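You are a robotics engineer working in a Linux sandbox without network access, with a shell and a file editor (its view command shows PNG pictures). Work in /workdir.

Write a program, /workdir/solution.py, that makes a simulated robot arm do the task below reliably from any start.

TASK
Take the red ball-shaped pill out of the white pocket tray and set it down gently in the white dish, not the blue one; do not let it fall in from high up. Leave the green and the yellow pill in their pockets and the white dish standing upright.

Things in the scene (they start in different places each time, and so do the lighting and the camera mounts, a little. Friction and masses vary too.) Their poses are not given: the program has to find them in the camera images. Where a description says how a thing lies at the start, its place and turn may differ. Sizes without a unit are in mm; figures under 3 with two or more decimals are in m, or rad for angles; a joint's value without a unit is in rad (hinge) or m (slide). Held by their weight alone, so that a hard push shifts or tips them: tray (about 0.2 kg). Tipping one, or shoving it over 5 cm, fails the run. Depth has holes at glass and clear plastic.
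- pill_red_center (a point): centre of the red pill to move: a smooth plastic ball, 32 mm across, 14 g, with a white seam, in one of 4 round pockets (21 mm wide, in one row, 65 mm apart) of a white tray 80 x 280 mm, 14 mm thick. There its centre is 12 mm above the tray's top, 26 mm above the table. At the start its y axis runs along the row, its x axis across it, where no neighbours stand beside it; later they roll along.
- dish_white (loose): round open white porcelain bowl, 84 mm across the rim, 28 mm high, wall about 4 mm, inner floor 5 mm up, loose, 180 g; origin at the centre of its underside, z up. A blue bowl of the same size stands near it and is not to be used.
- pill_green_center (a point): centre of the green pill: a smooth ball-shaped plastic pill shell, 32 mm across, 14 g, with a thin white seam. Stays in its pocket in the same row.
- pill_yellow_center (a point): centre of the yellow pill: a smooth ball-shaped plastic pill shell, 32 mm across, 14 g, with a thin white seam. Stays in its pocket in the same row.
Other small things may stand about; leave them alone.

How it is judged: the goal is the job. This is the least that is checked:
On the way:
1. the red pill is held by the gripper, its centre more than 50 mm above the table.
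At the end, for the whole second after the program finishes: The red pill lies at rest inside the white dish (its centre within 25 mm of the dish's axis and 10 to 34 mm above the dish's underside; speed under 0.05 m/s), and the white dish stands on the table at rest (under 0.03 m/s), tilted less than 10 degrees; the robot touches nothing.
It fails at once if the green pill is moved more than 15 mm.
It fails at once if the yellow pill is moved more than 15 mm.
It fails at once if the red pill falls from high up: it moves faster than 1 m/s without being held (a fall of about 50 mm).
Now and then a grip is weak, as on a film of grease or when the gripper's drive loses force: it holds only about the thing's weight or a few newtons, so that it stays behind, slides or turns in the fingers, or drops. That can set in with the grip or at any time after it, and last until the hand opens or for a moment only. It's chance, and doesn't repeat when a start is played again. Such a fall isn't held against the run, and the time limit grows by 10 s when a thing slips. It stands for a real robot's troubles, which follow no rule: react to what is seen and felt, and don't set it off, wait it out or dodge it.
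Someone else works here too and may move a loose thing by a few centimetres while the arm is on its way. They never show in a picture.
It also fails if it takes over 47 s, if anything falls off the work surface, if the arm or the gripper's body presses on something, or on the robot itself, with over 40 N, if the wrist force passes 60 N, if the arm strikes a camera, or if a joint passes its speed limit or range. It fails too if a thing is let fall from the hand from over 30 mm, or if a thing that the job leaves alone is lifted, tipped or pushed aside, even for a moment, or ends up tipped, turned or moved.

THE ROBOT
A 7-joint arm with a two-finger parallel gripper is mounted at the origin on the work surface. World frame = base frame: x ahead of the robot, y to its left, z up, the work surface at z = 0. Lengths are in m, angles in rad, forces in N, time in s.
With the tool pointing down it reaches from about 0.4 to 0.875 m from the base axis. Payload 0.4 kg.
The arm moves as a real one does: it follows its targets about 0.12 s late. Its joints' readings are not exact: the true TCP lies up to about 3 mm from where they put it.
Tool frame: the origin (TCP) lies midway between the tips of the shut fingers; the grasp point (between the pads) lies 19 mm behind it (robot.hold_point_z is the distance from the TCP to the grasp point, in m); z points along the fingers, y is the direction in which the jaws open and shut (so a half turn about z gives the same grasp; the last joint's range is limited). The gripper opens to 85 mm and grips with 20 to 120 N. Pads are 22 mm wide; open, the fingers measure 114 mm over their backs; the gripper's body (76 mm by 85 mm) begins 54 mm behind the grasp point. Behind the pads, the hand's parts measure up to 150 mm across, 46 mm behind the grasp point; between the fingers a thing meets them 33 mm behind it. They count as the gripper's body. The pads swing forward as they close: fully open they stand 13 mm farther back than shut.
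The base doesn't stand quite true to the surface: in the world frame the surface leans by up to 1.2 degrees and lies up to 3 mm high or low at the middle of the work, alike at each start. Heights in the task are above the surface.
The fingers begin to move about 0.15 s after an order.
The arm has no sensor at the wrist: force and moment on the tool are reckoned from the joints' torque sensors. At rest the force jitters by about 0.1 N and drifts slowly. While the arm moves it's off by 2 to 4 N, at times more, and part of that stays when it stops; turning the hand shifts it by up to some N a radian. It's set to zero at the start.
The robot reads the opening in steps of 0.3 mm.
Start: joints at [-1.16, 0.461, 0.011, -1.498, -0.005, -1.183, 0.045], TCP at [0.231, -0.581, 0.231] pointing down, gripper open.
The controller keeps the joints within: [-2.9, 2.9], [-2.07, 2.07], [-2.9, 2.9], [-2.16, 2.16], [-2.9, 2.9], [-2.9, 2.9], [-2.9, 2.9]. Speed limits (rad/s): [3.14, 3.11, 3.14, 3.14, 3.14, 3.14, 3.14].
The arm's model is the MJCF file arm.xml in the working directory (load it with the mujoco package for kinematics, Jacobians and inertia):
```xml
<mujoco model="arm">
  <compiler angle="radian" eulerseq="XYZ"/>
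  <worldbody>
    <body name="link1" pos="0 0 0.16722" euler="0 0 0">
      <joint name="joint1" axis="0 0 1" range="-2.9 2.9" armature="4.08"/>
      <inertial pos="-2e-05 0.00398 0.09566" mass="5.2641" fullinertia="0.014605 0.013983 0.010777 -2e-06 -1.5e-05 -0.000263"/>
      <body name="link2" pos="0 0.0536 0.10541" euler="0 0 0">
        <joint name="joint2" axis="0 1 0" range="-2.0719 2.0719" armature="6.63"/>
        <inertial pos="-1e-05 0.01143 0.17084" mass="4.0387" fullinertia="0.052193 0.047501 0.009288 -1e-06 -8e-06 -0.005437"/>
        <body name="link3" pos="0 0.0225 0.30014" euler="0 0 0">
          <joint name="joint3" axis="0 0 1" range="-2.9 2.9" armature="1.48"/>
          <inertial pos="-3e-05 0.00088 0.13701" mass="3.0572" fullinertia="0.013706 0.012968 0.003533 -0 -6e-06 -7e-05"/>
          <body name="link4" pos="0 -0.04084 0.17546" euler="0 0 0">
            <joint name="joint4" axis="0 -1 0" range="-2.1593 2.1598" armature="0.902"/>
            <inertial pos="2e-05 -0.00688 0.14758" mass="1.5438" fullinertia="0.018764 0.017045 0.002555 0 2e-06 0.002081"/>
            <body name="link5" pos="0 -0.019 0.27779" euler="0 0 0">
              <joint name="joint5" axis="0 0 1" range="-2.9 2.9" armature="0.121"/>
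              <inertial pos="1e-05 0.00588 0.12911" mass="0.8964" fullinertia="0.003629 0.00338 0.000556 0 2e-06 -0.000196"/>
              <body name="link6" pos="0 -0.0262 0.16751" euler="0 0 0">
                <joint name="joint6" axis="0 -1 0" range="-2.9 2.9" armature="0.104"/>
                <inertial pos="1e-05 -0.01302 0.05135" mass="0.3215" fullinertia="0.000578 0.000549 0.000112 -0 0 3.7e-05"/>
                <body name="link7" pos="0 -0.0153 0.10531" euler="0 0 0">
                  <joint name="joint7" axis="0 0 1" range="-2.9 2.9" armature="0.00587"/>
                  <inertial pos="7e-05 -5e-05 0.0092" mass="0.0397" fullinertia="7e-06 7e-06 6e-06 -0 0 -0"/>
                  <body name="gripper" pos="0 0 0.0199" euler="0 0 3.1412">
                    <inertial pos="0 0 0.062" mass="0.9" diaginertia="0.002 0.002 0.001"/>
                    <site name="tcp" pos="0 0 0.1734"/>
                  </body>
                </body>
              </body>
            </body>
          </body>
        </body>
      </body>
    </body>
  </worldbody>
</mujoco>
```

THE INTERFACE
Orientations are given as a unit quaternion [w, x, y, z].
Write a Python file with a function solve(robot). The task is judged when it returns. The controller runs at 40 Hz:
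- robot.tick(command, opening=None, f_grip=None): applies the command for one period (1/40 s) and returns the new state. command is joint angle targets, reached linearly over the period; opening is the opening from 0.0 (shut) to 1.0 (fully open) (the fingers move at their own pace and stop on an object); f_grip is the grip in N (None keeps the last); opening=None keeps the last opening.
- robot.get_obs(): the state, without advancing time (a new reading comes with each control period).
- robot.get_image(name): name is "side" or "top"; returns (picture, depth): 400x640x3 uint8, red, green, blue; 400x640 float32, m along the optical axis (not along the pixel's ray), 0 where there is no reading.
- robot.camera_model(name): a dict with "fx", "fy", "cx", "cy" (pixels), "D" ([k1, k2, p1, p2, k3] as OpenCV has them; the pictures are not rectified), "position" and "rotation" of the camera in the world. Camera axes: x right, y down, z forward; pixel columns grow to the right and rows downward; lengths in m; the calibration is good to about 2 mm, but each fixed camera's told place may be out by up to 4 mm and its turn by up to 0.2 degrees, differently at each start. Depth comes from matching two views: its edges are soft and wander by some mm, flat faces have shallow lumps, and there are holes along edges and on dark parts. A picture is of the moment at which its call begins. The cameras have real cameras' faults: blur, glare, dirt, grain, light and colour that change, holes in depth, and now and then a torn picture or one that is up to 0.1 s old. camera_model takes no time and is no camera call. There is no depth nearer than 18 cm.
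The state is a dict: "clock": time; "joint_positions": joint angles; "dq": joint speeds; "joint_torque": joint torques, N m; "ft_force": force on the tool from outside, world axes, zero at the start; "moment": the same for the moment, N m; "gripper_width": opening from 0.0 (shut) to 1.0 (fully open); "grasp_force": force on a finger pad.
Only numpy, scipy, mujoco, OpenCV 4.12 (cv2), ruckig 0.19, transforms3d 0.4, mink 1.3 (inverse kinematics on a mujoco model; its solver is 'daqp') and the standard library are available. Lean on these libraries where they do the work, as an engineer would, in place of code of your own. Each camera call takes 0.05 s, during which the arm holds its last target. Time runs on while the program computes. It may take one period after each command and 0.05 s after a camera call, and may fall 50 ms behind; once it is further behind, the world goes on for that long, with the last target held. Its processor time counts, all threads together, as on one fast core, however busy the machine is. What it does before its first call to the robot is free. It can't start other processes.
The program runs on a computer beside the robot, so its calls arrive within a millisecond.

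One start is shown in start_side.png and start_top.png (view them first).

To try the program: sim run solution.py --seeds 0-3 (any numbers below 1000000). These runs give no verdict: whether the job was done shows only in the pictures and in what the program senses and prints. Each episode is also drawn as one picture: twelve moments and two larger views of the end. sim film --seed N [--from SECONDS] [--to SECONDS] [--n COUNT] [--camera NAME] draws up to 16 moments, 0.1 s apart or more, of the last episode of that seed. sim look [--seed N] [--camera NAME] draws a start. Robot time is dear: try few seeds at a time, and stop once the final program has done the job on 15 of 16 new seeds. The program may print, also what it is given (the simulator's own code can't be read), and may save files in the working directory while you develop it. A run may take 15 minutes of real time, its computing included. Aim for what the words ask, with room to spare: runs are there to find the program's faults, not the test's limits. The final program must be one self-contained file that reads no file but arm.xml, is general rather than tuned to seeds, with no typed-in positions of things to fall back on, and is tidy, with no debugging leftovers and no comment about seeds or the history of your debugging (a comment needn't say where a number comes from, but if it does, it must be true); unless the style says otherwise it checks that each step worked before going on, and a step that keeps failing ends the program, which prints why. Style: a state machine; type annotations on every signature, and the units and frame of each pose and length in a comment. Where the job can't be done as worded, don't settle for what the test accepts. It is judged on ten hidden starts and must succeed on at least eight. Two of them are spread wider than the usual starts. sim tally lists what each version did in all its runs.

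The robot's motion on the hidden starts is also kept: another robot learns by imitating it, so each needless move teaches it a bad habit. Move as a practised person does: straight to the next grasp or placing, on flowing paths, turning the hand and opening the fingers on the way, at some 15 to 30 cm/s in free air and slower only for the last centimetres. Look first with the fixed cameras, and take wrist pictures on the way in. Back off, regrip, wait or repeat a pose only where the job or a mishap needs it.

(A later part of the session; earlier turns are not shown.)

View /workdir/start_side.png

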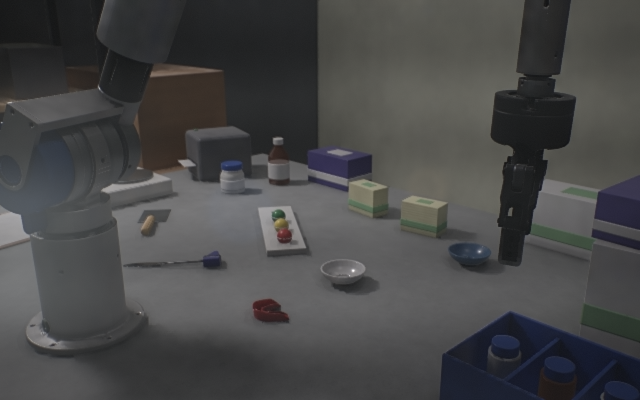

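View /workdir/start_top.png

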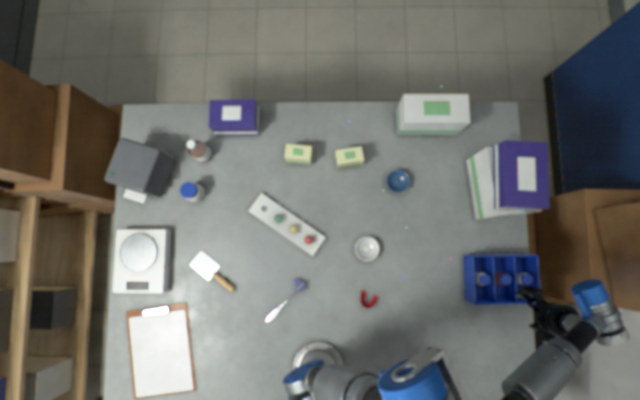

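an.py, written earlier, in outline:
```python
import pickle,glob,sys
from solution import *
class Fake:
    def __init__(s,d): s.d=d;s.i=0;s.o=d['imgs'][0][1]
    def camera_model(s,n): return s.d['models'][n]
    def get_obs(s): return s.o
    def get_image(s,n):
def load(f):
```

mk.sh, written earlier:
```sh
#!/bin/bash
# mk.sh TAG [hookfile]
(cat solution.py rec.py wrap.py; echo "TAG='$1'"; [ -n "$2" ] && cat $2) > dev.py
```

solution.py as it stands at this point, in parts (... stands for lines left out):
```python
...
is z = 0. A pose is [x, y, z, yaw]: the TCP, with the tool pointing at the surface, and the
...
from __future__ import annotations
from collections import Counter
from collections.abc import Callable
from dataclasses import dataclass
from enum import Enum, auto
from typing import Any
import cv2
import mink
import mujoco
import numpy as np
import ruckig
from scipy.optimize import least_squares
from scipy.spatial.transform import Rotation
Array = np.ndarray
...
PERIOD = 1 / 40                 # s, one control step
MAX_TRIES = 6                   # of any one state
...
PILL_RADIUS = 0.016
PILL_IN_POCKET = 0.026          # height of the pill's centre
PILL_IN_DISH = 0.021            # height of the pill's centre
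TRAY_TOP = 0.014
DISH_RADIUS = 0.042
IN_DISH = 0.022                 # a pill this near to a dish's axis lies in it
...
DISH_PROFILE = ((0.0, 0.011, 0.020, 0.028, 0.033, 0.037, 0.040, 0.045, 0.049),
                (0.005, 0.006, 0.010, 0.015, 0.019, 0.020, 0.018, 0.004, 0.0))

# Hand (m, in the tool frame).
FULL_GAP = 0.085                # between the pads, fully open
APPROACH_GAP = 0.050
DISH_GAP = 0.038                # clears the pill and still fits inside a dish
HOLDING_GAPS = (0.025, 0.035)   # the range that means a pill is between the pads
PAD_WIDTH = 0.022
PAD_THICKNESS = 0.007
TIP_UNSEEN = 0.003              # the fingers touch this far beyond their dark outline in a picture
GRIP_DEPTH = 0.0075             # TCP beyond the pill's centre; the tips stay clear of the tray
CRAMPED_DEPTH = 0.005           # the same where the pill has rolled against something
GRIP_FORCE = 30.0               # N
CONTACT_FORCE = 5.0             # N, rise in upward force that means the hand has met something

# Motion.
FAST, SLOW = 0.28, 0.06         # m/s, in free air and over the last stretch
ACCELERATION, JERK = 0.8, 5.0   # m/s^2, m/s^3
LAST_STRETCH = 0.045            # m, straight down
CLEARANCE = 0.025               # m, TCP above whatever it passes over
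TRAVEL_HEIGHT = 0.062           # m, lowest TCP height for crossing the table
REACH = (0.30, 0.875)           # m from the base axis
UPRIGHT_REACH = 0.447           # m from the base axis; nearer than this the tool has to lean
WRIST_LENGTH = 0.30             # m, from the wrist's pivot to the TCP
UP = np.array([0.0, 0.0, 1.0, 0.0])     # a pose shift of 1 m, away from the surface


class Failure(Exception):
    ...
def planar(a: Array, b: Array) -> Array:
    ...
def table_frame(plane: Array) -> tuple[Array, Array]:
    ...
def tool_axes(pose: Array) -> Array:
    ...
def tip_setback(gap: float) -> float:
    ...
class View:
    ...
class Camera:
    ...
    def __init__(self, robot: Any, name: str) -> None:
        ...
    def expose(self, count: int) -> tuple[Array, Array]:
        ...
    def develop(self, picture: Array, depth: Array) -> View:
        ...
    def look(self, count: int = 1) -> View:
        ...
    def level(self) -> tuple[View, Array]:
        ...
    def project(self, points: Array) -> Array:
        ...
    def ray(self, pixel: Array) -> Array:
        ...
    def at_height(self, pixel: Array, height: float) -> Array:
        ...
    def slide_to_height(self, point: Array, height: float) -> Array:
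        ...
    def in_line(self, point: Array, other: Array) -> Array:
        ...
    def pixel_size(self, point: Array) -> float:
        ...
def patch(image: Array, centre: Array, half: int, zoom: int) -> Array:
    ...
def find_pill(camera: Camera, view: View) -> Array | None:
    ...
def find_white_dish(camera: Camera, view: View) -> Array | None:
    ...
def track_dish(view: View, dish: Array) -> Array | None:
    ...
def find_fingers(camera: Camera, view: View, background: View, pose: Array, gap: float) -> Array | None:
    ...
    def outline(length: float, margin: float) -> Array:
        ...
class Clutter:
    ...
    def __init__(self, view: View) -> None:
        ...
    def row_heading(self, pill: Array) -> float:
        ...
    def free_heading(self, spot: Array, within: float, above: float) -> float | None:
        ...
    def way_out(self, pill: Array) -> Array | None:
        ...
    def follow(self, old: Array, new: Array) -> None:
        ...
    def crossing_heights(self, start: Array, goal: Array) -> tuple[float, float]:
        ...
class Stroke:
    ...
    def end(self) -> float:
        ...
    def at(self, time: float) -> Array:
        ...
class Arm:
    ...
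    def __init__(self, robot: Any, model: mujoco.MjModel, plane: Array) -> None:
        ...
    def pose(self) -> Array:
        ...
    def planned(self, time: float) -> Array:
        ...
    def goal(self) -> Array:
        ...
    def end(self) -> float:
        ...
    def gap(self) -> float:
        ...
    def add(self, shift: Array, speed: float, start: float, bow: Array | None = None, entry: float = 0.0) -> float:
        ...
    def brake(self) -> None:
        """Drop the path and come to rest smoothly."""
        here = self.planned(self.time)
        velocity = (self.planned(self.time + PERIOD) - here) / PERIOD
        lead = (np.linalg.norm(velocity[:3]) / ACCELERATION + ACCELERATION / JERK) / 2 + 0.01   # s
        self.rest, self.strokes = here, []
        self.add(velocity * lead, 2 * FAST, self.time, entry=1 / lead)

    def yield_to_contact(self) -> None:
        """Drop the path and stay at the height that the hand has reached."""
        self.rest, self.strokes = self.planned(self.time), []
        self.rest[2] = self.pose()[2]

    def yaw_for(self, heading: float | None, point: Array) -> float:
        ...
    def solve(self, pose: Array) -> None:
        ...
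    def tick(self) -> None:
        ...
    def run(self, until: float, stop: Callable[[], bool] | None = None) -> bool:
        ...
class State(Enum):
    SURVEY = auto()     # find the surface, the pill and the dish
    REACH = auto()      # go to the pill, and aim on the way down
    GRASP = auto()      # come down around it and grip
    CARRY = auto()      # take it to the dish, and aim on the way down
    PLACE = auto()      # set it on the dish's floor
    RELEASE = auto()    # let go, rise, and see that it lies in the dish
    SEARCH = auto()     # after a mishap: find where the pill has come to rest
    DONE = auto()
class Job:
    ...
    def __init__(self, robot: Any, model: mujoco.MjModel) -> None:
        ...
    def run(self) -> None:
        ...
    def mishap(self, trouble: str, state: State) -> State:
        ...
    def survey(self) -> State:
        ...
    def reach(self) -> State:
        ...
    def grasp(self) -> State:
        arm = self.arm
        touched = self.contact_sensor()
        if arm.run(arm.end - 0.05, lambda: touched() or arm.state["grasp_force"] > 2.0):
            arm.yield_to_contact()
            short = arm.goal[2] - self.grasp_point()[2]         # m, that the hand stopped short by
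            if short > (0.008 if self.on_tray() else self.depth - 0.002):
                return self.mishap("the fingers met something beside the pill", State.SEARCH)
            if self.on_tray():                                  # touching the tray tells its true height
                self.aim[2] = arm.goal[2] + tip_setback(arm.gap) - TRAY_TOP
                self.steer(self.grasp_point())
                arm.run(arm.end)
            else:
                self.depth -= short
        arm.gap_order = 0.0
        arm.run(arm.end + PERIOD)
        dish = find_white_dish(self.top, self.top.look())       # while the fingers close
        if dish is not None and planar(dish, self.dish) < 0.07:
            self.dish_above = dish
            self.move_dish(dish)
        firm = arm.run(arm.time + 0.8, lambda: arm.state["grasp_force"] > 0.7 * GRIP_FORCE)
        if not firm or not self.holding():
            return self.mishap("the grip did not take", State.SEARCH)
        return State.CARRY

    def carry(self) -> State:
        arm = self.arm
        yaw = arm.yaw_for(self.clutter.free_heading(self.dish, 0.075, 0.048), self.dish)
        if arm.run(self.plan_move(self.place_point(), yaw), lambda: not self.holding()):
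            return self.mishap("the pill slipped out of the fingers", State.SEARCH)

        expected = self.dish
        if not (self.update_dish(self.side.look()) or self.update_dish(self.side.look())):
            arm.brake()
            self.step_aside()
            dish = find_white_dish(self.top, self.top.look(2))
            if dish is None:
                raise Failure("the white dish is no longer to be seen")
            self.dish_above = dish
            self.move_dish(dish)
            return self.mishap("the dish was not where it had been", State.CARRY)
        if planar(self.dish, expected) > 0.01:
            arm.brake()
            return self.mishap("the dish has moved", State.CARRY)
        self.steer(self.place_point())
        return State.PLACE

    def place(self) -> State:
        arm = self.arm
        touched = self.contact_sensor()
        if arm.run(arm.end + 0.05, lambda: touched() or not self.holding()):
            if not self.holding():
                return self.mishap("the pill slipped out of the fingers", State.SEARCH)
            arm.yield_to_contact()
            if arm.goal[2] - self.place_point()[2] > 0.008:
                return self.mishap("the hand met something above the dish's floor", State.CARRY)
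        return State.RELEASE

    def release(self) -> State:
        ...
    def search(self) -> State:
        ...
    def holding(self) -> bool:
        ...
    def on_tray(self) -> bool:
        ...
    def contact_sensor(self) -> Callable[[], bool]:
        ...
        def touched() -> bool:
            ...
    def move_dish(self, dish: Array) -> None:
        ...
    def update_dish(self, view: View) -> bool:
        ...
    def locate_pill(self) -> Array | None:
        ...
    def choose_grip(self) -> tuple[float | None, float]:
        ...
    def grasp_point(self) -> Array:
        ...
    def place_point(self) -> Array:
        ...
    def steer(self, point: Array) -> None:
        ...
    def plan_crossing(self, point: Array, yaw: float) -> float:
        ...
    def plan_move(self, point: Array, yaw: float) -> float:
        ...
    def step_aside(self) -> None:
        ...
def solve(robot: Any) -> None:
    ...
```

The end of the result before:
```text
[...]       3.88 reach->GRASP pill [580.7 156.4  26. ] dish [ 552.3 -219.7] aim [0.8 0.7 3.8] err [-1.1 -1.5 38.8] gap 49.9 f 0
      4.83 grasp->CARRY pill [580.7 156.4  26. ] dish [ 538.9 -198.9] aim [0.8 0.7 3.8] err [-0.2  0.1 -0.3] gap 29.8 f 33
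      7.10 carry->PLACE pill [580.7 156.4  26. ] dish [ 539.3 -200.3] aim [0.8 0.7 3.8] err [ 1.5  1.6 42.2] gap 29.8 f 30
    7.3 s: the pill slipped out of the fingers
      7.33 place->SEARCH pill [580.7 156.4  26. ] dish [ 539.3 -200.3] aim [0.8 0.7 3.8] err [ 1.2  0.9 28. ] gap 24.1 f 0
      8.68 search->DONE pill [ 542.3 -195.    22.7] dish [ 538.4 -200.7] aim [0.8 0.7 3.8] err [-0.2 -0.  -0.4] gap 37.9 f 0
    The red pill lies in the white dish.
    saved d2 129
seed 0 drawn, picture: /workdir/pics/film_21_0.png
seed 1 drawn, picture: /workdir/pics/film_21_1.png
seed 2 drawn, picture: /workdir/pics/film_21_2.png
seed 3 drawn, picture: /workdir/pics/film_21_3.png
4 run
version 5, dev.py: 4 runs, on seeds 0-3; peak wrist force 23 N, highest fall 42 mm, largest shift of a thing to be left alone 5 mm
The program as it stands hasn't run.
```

```bash
cd /workdir; python an.py 'data/d2_*'; cat > t9.py <<'E'
from an import *
np.set_printoptions(suppress=True,precision=1,linewidth=150)
d,r,j=load(sys.argv[1]);a,b=map(float,sys.argv[2:4])
for q,op,o in d['log']:
    if a<o['clock']<b:
        j.arm.state=o;p=j.arm.pose();j.arm.state=dict(o,joint_positions=q);c=j.arm.pose();print('%.3f'%o['clock'],c[:3]*1e3,p[:3]*1e3,o['ft_force'],'%.1f %.1f %.1f'%(op*85,o['gripper_width']*85,o['grasp_force']),np.abs(o['dq']).max().round(2))
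E
python t9.py data/d2_129.pkl 7.0 8.1
```

View /workdir/b.png

View /workdir/a.png

```text
7.025 [ 539.7 -198.1   53.2] [ 541.2 -197.7   61.5] [-0.6 -1.3 -0.6] 33.6 29.8 29.6 0.12
7.050 [ 539.7 -198.1   51.7] [ 541.6 -197.9   60. ] [-0.1 -1.3 -0.4] 33.6 29.8 29.6 0.12
7.125 [ 539.7 -198.1   50.2] [ 541.9 -198.    55.7] [ 0.1 -1.7 -1.2] 0.0 32.3 0.0 0.07
7.150 [ 539.7 -198.2   48.7] [ 541.7 -197.9   54.5] [ 0.4 -0.8 -1. ] 0.0 33.2 0.0 0.07
7.175 [ 539.8 -198.5   47.2] [ 541.5 -197.9   53.4] [ 0.1 -0.9 -0.6] 0.0 33.5 0.0 0.08
7.200 [ 539.8 -198.8   45.7] [ 541.4 -197.9   52.3] [ 0.8 -0.5  0.1] 0.0 33.5 0.0 0.09
7.225 [ 539.9 -199.1   44.2] [ 541.4 -197.9   51.1] [ 1.3 -0.1 -0.4] 0.0 33.5 0.0 0.09
7.250 [ 540.  -199.3   42.7] [ 541.4 -198.    49.9] [ 0.6 -1.1 -0. ] 0.0 33.5 0.0 0.1
7.275 [ 540.  -199.5   41.2] [ 541.3 -198.2   48.7] [-0.2 -0.8 -0.4] 0.0 31.0 0.0 0.1
7.300 [ 540.1 -199.5   39.7] [ 541.3 -198.4   47.2] [-0.7 -0.5 -1. ] 0.0 27.6 0.0 0.11
7.325 [ 540.1 -199.5   38.2] [ 541.2 -198.6   45.7] [-0.3 -0.7 -0.6] 0.0 24.1 0.0 0.11
7.350 [ 540.1 -199.5   36.7] [ 541.1 -198.9   44.2] [-0.3 -0.9 -0.9] 38.0 20.4 0.0 0.11
7.375 [ 540.1 -199.5   35.4] [ 541.  -199.1   42.6] [-0.5 -1.   0. ] 38.0 16.6 0.0 0.12
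7.400 [ 540.1 -199.5   34.2] [ 540.9 -199.2   41. ] [-0.2 -0.5 -0.6] 38.0 12.9 0.0 0.11
7.425 [ 540.1 -199.5   33.5] [ 540.7 -199.3   39.4] [-0.5 -0.6 -1. ] 38.0 9.1 0.0 0.11
7.450 [ 540.1 -199.5   33.4] [ 540.5 -199.4   37.9] [-2.4  0.   7.9] 38.0 5.3 5.4 0.08
7.475 [ 540.1 -199.5   33.9] [ 540.9 -199.9   37.4] [-0.1 -1.4 28.5] 38.0 1.9 16.0 0.08
7.500 [ 540.1 -199.5   35.2] [ 541.7 -200.4   37.2] [ 0.5 -1.2 27. ] 38.0 4.1 13.9 0.06
7.525 [ 540.1 -199.5   37. ] [ 542.  -200.6   37.2] [-0.6 -1.3 21. ] 38.0 7.8 11.0 0.0
7.550 [ 540.1 -199.5   39.3] [ 541.8 -200.6   37.2] [-1.5 -0.9 17.6] 38.0 11.3 9.6 0.01
7.575 [ 540.1 -199.5   41.8] [ 541.8 -200.6   37.1] [-0.9 -1.4 12.5] 38.0 15.0 6.8 0.01
7.600 [ 540.1 -199.5   44.4] [ 541.4 -200.5   37. ] [-0.3 -1.3  6.6] 38.0 18.8 3.7 0.07
7.625 [ 540.1 -199.5   47.1] [ 540.8 -200.2   36.9] [ 0.1 -0.7  0.7] 38.0 22.6 1.1 0.11
7.650 [ 540.1 -199.5   49.7] [ 539.9 -200.    36.9] [ 1.2 -0.6 -1.4] 38.0 26.3 0.0 0.14
7.675 [ 540.1 -199.5   52.3] [ 539.  -199.7   37.4] [ 1.2 -0.3 -0.7] 38.0 30.1 0.0 0.16
7.700 [ 540.1 -199.5   54.6] [ 538.1 -199.4   38.3] [ 0.5 -0.6 -1.7] 38.0 33.9 0.0 0.19
7.725 [ 540.1 -199.5   56.8] [ 537.3 -199.2   39.8] [ 0.2 -1.4 -2.2] 38.0 37.0 0.0 0.19
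7.750 [ 540.1 -199.5   58.5] [ 536.6 -199.    41.7] [-0.  -0.4 -3. ] 38.0 37.9 0.0 0.19
7.775 [ 540.1 -199.5   59.9] [ 536.1 -198.8   43.9] [-0.4 -0.4 -3.3] 38.0 37.9 0.0 0.18
7.800 [ 540.1 -199.5   60.9] [ 535.9 -198.7   46.4] [ 0.1 -1.  -2.7] 38.0 37.9 0.0 0.17
7.825 [ 540.1 -199.5   61.5] [ 536.  -198.7   49. ] [-0.2 -0.7 -2. ] 38.0 37.9 0.0 0.16
7.850 [ 540.1 -199.5   61.8] [ 536.4 -198.8   51.5] [-0.3 -0.8 -1.3] 38.0 37.9 0.0 0.15
7.875 [ 540.1 -199.5   62. ] [ 537.  -199.    53.9] [ 0.1 -0.8 -1.9] 38.0 37.9 0.0 0.13
7.900 [ 540.1 -199.5   62. ] [ 537.6 -199.1   55.9] [-0.3 -1.3 -1.6] 38.0 37.9 0.0 0.1
7.925 [ 540.1 -199.5   62. ] [ 538.1 -199.3   57.6] [ 0.1 -1.  -1.1] 38.0 37.9 0.0 0.08
8.050 [ 540.1 -199.5   62. ] [ 539.3 -199.6   61.1] [-0.3 -0.6 -1.5] 38.0 37.9 0.0 0.01
8.075 [ 540.1 -199.5   62. ] [ 539.3 -199.5   61.2] [-0.5 -0.6 -1.6] 38.0 37.9 0.0 0.01
```

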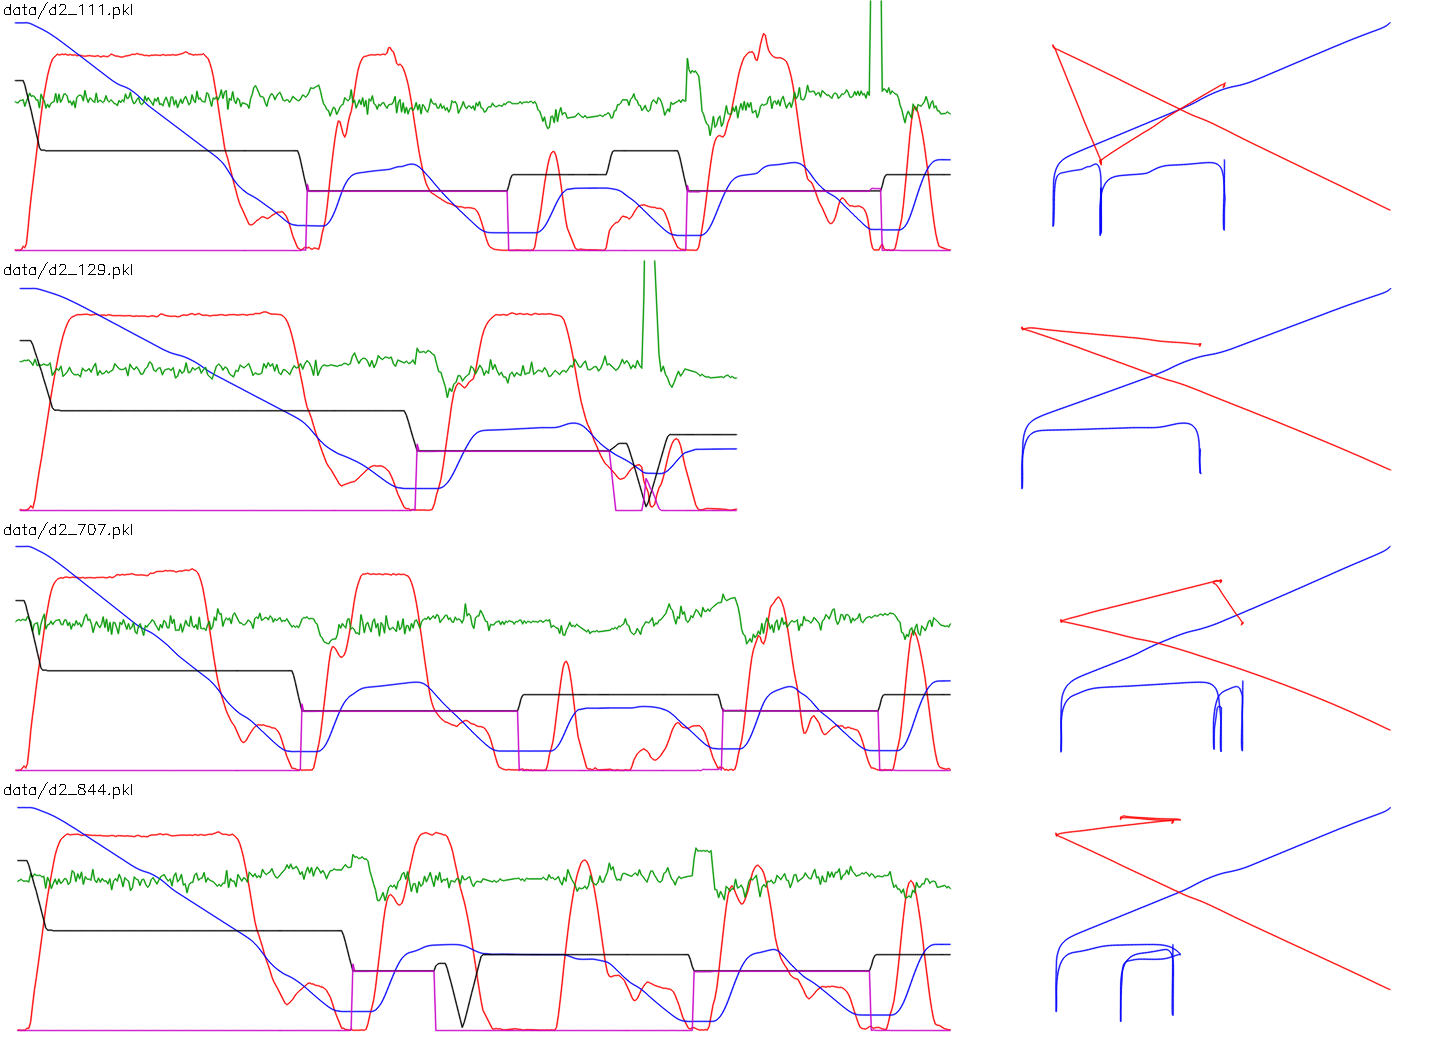

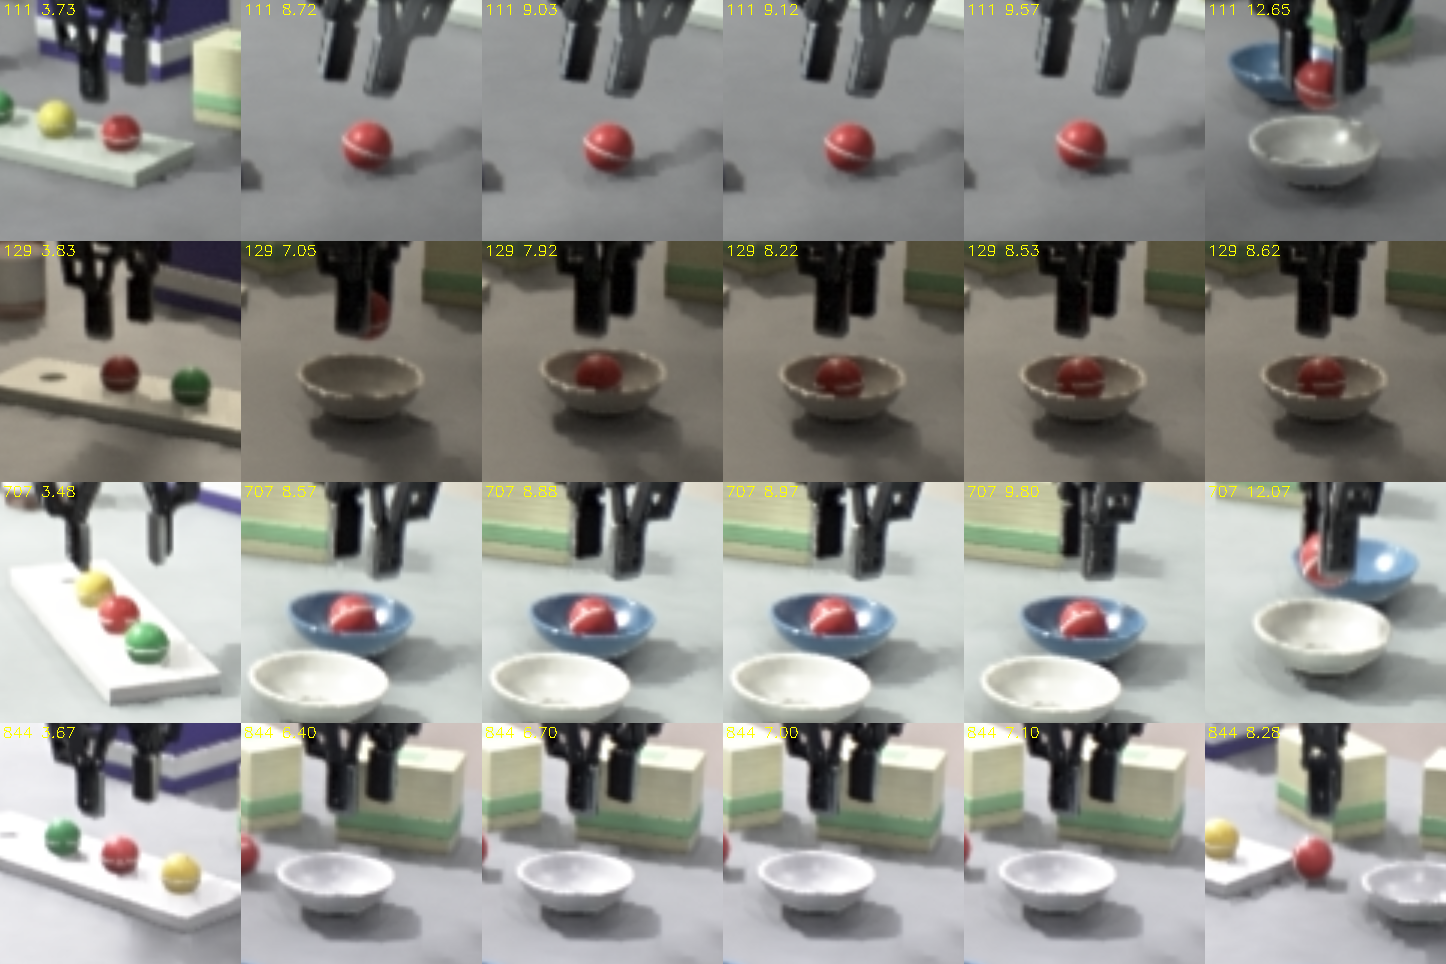

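```bash
cd /workdir; python - <<'E'
s=open('solution.py').read()
def rep(a,b):
    global s
    assert s.count(a)==1,(s.count(a),a)
    s=s.replace(a,b)
rep('''HOLDING_GAPS = (0.025, 0.035) ''','''CLOSING_GAP = 0.018             # ordered when gripping; the pads stop on the pill before it
HOLDING_GAPS = (0.026, 0.035) ''')
rep("arm.gap_order = 0.0\n","arm.gap_order = CLOSING_GAP\n")
rep("CONTACT_FORCE = 5.0 ","CONTACT_FORCE = 6.0 ")
rep('''FAST, SLOW = 0.28, 0.06         # m/s, in free air and over the last stretch
''','''FAST, SLOW = 0.28, 0.06         # m/s, in free air and over the last stretch
GENTLE = 0.022                  # m/s, over the last millimetres of setting down
''')
rep('''        self.steer(self.place_point())
''','''        self.steer(self.place_point() + 0.006 * UP[:3])
        arm.add(-0.006 * UP, GENTLE, arm.end - 0.16)
''')
rep('''        if arm.run(self.plan_move(self.place_point(), yaw), lambda''','''        if arm.run(self.plan_move(self.place_point() + 0.006 * UP[:3], yaw), lambda''')
rep('''            if not self.holding():
                return self.mishap("the pill slipped out of the fingers", State.SEARCH)
            arm.yield_to_contact()
''','''            arm.stop_descent()
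            if not self.holding():
                return self.mishap("the pill slipped out of the fingers", State.SEARCH)
''')
s=s.replace('yield_to_contact','stop_descent')
rep('''self.plan_move(self.place_point() + 0.006 * UP[:3], yaw)''','self.plan_move(self.place_point() + TOUCHDOWN * UP[:3], yaw)')
rep('''self.place_point() + 0.006 * UP[:3])
        arm.add(-0.006 * UP''','''self.place_point() + TOUCHDOWN * UP[:3])
        arm.add(-TOUCHDOWN * UP''')
rep('''LAST_STRETCH = 0.045            # m, straight down
''','''LAST_STRETCH = 0.045            # m, straight down
TOUCHDOWN = 0.005               # m, the part of setting down that is done gently
''')
rep('# m/s, over the last millimetres of setting down','# m/s, for the touchdown')
open('solution.py','w').write(s)
E
./mk.sh v2; sim run dev.py --seeds 10-17 | grep -v survey; sim tally | tail -2; python an.py 'data/v2_*'
```

View /workdir/a.png

View /workdir/b.png

```text
seed 10: ran (9.72 s)
  peaks (forces smoothed over 0.04 s; joint_speed as a share of its limit): {'wrist_N': 1.11, 'joint_speed': 0.28}
  printed:
      3.52 reach->GRASP pill [615.5  19.8  26. ] dish [ 609.  -187.7] aim [ 2.8 -1.3  3.6] err [-3.2  0.4 39.2] gap 49.9 f 0
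      4.47 grasp->CARRY pill [615.5  19.8  26. ] dish [ 607.3 -188.6] aim [ 2.8 -1.3  3.6] err [ 0.2  0.6 -0.1] gap 29.8 f 33
      6.20 carry->PLACE pill [615.5  19.8  26. ] dish [ 606.  -187.2] aim [ 2.8 -1.3  3.6] err [ 3.1 -1.3 48.2] gap 29.8 f 30
      7.15 place->RELEASE pill [615.5  19.8  26. ] dish [ 606.  -187.2] aim [ 2.8 -1.3  3.6] err [-0.2 -0.6  0.4] gap 29.8 f 30
      8.43 release->DONE pill [615.5  19.8  26. ] dish [ 606.5 -187.8] aim [ 2.8 -1.3  3.6] err [-0.2  0.   0.3] gap 37.9 f 0
    The red pill lies in the white dish.
    saved v2 910
seed 11: ran (9.6 s)
  peaks (forces smoothed over 0.04 s; joint_speed as a share of its limit): {'wrist_N': 2.75, 'joint_speed': 0.35}
  printed:
      3.40 reach->GRASP pill [412.6  70.5  26. ] dish [ 472.7 -122.8] aim [ 4.2 -4.6 -2.9] err [-3.2  4.  45.3] gap 49.9 f 0
      4.35 grasp->CARRY pill [412.6  70.5  26. ] dish [ 473.4 -123.3] aim [ 4.2 -4.6 -2.9] err [-0.2  0.1 -0.2] gap 29.8 f 33
      6.08 carry->PLACE pill [412.6  70.5  26. ] dish [ 472.  -122.9] aim [ 4.2 -4.6 -2.9] err [ 2.8 -0.3 48.1] gap 29.8 f 30
      7.03 place->RELEASE pill [412.6  70.5  26. ] dish [ 472.  -122.9] aim [ 4.2 -4.6 -2.9] err [0.2 0.1 0.6] gap 29.8 f 31
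      8.30 release->DONE pill [412.6  70.5  26. ] dish [ 472.2 -124.9] aim [ 4.2 -4.6 -2.9] err [-0.9  0.  -1.1] gap 37.9 f 0
    The red pill lies in the white dish.
    saved v2 309
seed 12: ran (9.45 s)
  peaks (forces smoothed over 0.04 s; joint_speed as a share of its limit): {'wrist_N': 2.65, 'joint_speed': 0.27}
  printed:
      3.20 reach->GRASP pill [461.7  -6.8  26. ] dish [ 587.4 -194.2] aim [ 5.3 -3.6  3. ] err [-4.6  3.  39.6] gap 49.9 f 0
      4.15 grasp->CARRY pill [461.7  -6.8  26. ] dish [ 586.4 -193.8] aim [ 5.3 -3.6  3. ] err [ 0.3  0.3 -0.1] gap 29.8 f 33
      5.92 carry->PLACE pill [461.7  -6.8  26. ] dish [ 586.8 -193.2] aim [ 5.3 -3.6  3. ] err [-0.3 -0.4 48.2] gap 29.8 f 30
      6.88 place->RELEASE pill [461.7  -6.8  26. ] dish [ 586.8 -193.2] aim [ 5.3 -3.6  3. ] err [ 0.1 -0.5  0.6] gap 29.8 f 31
      8.15 release->DONE pill [461.7  -6.8  26. ] dish [ 587.9 -193.1] aim [ 5.3 -3.6  3. ] err [-0.3 -0.   0.2] gap 37.9 f 0
    The red pill lies in the white dish.
    saved v2 577
seed 13: ran (10.37 s)
  peaks (forces smoothed over 0.04 s; joint_speed as a share of its limit): {'wrist_N': 1.07, 'joint_speed': 0.23}; upsets: ['dish_white was moved 32 mm at 1.7 s']
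  printed:
      3.70 reach->GRASP pill [541.1 113.3  26. ] dish [ 561.2 -197.8] aim [ 2.5 -0.7  3.6] err [-2.4  0.1 38.2] gap 49.9 f 0
      4.65 grasp->CARRY pill [541.1 113.3  26. ] dish [ 543.  -225.7] aim [ 2.5 -0.7  3.6] err [-0.3  0.6 -0.3] gap 29.8 f 33
      6.85 carry->PLACE pill [541.1 113.3  26. ] dish [ 541.4 -223.1] aim [ 2.5 -0.7  3.6] err [ 3.1 -2.7 47.5] gap 29.8 f 30
      7.80 place->RELEASE pill [541.1 113.3  26. ] dish [ 541.4 -223.1] aim [ 2.5 -0.7  3.6] err [-0.1 -0.1  0.3] gap 29.8 f 30
      9.07 release->DONE pill [541.1 113.3  26. ] dish [ 541.6 -223.4] aim [ 2.5 -0.7  3.6] err [-0.4  0.2 -0.4] gap 37.9 f 0
    The red pill lies in the white dish.
    saved v2 478
seed 14: ran (9.62 s)
  peaks (forces smoothed over 0.04 s; joint_speed as a share of its limit): {'wrist_N': 1.2, 'joint_speed': 0.27}
  printed:
      3.23 reach->GRASP pill [478.   -6.2  26. ] dish [ 665.3 -187.8] aim [ 4.2 -2.8  2.5] err [-3.7  2.1 40. ] gap 49.9 f 0
      4.17 grasp->CARRY pill [478.   -6.2  26. ] dish [ 667.1 -188.7] aim [ 4.2 -2.8  2.5] err [-0.   0.3 -0.2] gap 29.8 f 33
      6.10 carry->PLACE pill [478.   -6.2  26. ] dish [ 663.9 -188.1] aim [ 4.2 -2.8  2.5] err [ 2.4 -0.1 47.8] gap 29.8 f 30
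      7.05 place->RELEASE pill [478.   -6.2  26. ] dish [ 663.9 -188.1] aim [ 4.2 -2.8  2.5] err [-0.  -0.   0.4] gap 29.8 f 30
      8.32 release->DONE pill [478.   -6.2  26. ] dish [ 665.2 -188.3] aim [ 4.2 -2.8  2.5] err [-0.3 -0.3  0.2] gap 37.9 f 0
    The red pill lies in the white dish.
    saved v2 447
seed 15: ran (11.92 s)
  peaks (forces smoothed over 0.04 s; joint_speed as a share of its limit): {'wrist_N': 5.62, 'joint_speed': 0.27}
  printed:
      4.00 reach->GRASP pill [513.4 219.5  26. ] dish [ 656.7 -208.8] aim [ 5.6 -4.2  0.5] err [-5.4  3.5 42.1] gap 49.9 f 0
      4.95 grasp->CARRY pill [513.4 219.5  26. ] dish [ 656.5 -208.8] aim [ 5.6 -4.2  0.5] err [-0.1  0.1 -0.1] gap 30.1 f 33
      7.55 carry->PLACE pill [513.4 219.5  26. ] dish [ 653.7 -209. ] aim [ 5.6 -4.2  0.5] err [ 3.2  0.3 47.9] gap 29.8 f 30
      8.50 place->RELEASE pill [513.4 219.5  26. ] dish [ 653.7 -209. ] aim [ 5.6 -4.2  0.5] err [ 0.8 -0.3  1.3] gap 29.8 f 31
    9.8 s: the pill does not lie still in the dish
      9.78 release->SEARCH pill [513.4 219.5  26. ] dish [ 654.9 -209.8] aim [ 5.6 -4.2  0.5] err [-0.4 -0.2  0.1] gap 37.9 f 0
      10.62 search->DONE pill [ 648.5 -211.8   24.2] dish [ 654.3 -209.4] aim [ 5.6 -4.2  0.5] err [ 0.1 -0.2  0.4] gap 37.9 f 0
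    The red pill lies in the white dish.
    saved v2 465
seed 16: ran (9.52 s)
  peaks (forces smoothed over 0.04 s; joint_speed as a share of its limit): {'wrist_N': 29.67, 'joint_speed': 0.3}; upsets: ['dish_white was moved 20 mm at 2.2 s']
  printed:
      3.27 reach->GRASP pill [518.5 -10.2  26. ] dish [ 664.3 -191. ] aim [ 3.7 -5.1 -3.5] err [-3.5  4.3 45.9] gap 49.9 f 0
      4.22 grasp->CARRY pill [518.5 -10.2  26. ] dish [ 682.8 -195. ] aim [ 3.7 -5.1 -3.5] err [ 1.5 -0.3  0.7] gap 30.7 f 28
      6.10 carry->PLACE pill [518.5 -10.2  26. ] dish [ 683.2 -193.6] aim [ 3.7 -5.1 -3.5] err [-1.6 -0.6 47.7] gap 31.0 f 5
      6.95 place->RELEASE pill [518.5 -10.2  26. ] dish [ 683.2 -193.6] aim [ 3.7 -5.1 -3.5] err [-0.1 -0.9  0. ] gap 31.4 f 9
      8.22 release->DONE pill [518.5 -10.2  26. ] dish [ 684.6 -196.3] aim [ 3.7 -5.1 -3.5] err [-0.2 -0.1  0.2] gap 37.9 f 0
    The red pill lies in the white dish.
    saved v2 466
seed 17: ran (10.6 s)
  peaks (forces smoothed over 0.04 s; joint_speed as a share of its limit): {'wrist_N': 7.59, 'joint_speed': 0.26}
  printed:
      3.83 reach->GRASP pill [606.8 122.5  26. ] dish [ 544.5 -254.3] aim [ 5.4 -3.7  3.6] err [-5.7  2.9 38.6] gap 49.9 f 0
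      4.78 grasp->CARRY pill [606.8 122.5  26. ] dish [ 544.1 -254.9] aim [ 5.4 -3.7  3.6] err [1.1 0.5 0.5] gap 29.8 f 33
      7.12 carry->PLACE pill [606.8 122.5  26. ] dish [ 543.  -254.1] aim [ 5.4 -3.7  3.6] err [ 2.4 -1.  47.6] gap 29.8 f 30
      8.03 place->RELEASE pill [606.8 122.5  26. ] dish [ 543.  -254.1] aim [ 5.4 -3.7  3.6] err [0.  0.1 0. ] gap 29.8 f 31
      9.30 release->DONE pill [606.8 122.5  26. ] dish [ 542.2 -254. ] aim [ 5.4 -3.7  3.6] err [-0.6 -0.1 -0.3] gap 37.9 f 0
    The red pill lies in the white dish.
    saved v2 031
seed 10 drawn, picture: /workdir/pics/film_29_10.png
seed 11 drawn, picture: /workdir/pics/film_29_11.png
seed 12 drawn, picture: /workdir/pics/film_29_12.png
seed 13 drawn, picture: /workdir/pics/film_29_13.png
seed 14 drawn, picture: /workdir/pics/film_29_14.png
seed 15 drawn, picture: /workdir/pics/film_29_15.png
seed 16 drawn, picture: /workdir/pics/film_29_16.png
seed 17 drawn, picture: /workdir/pics/film_29_17.png
8 run
version 6, dev.py: 8 runs, on seeds 10-17; peak wrist force 30 N, highest fall 1 mm, largest shift of a thing to be left alone 1 mm
The program as it stands hasn't run.
```

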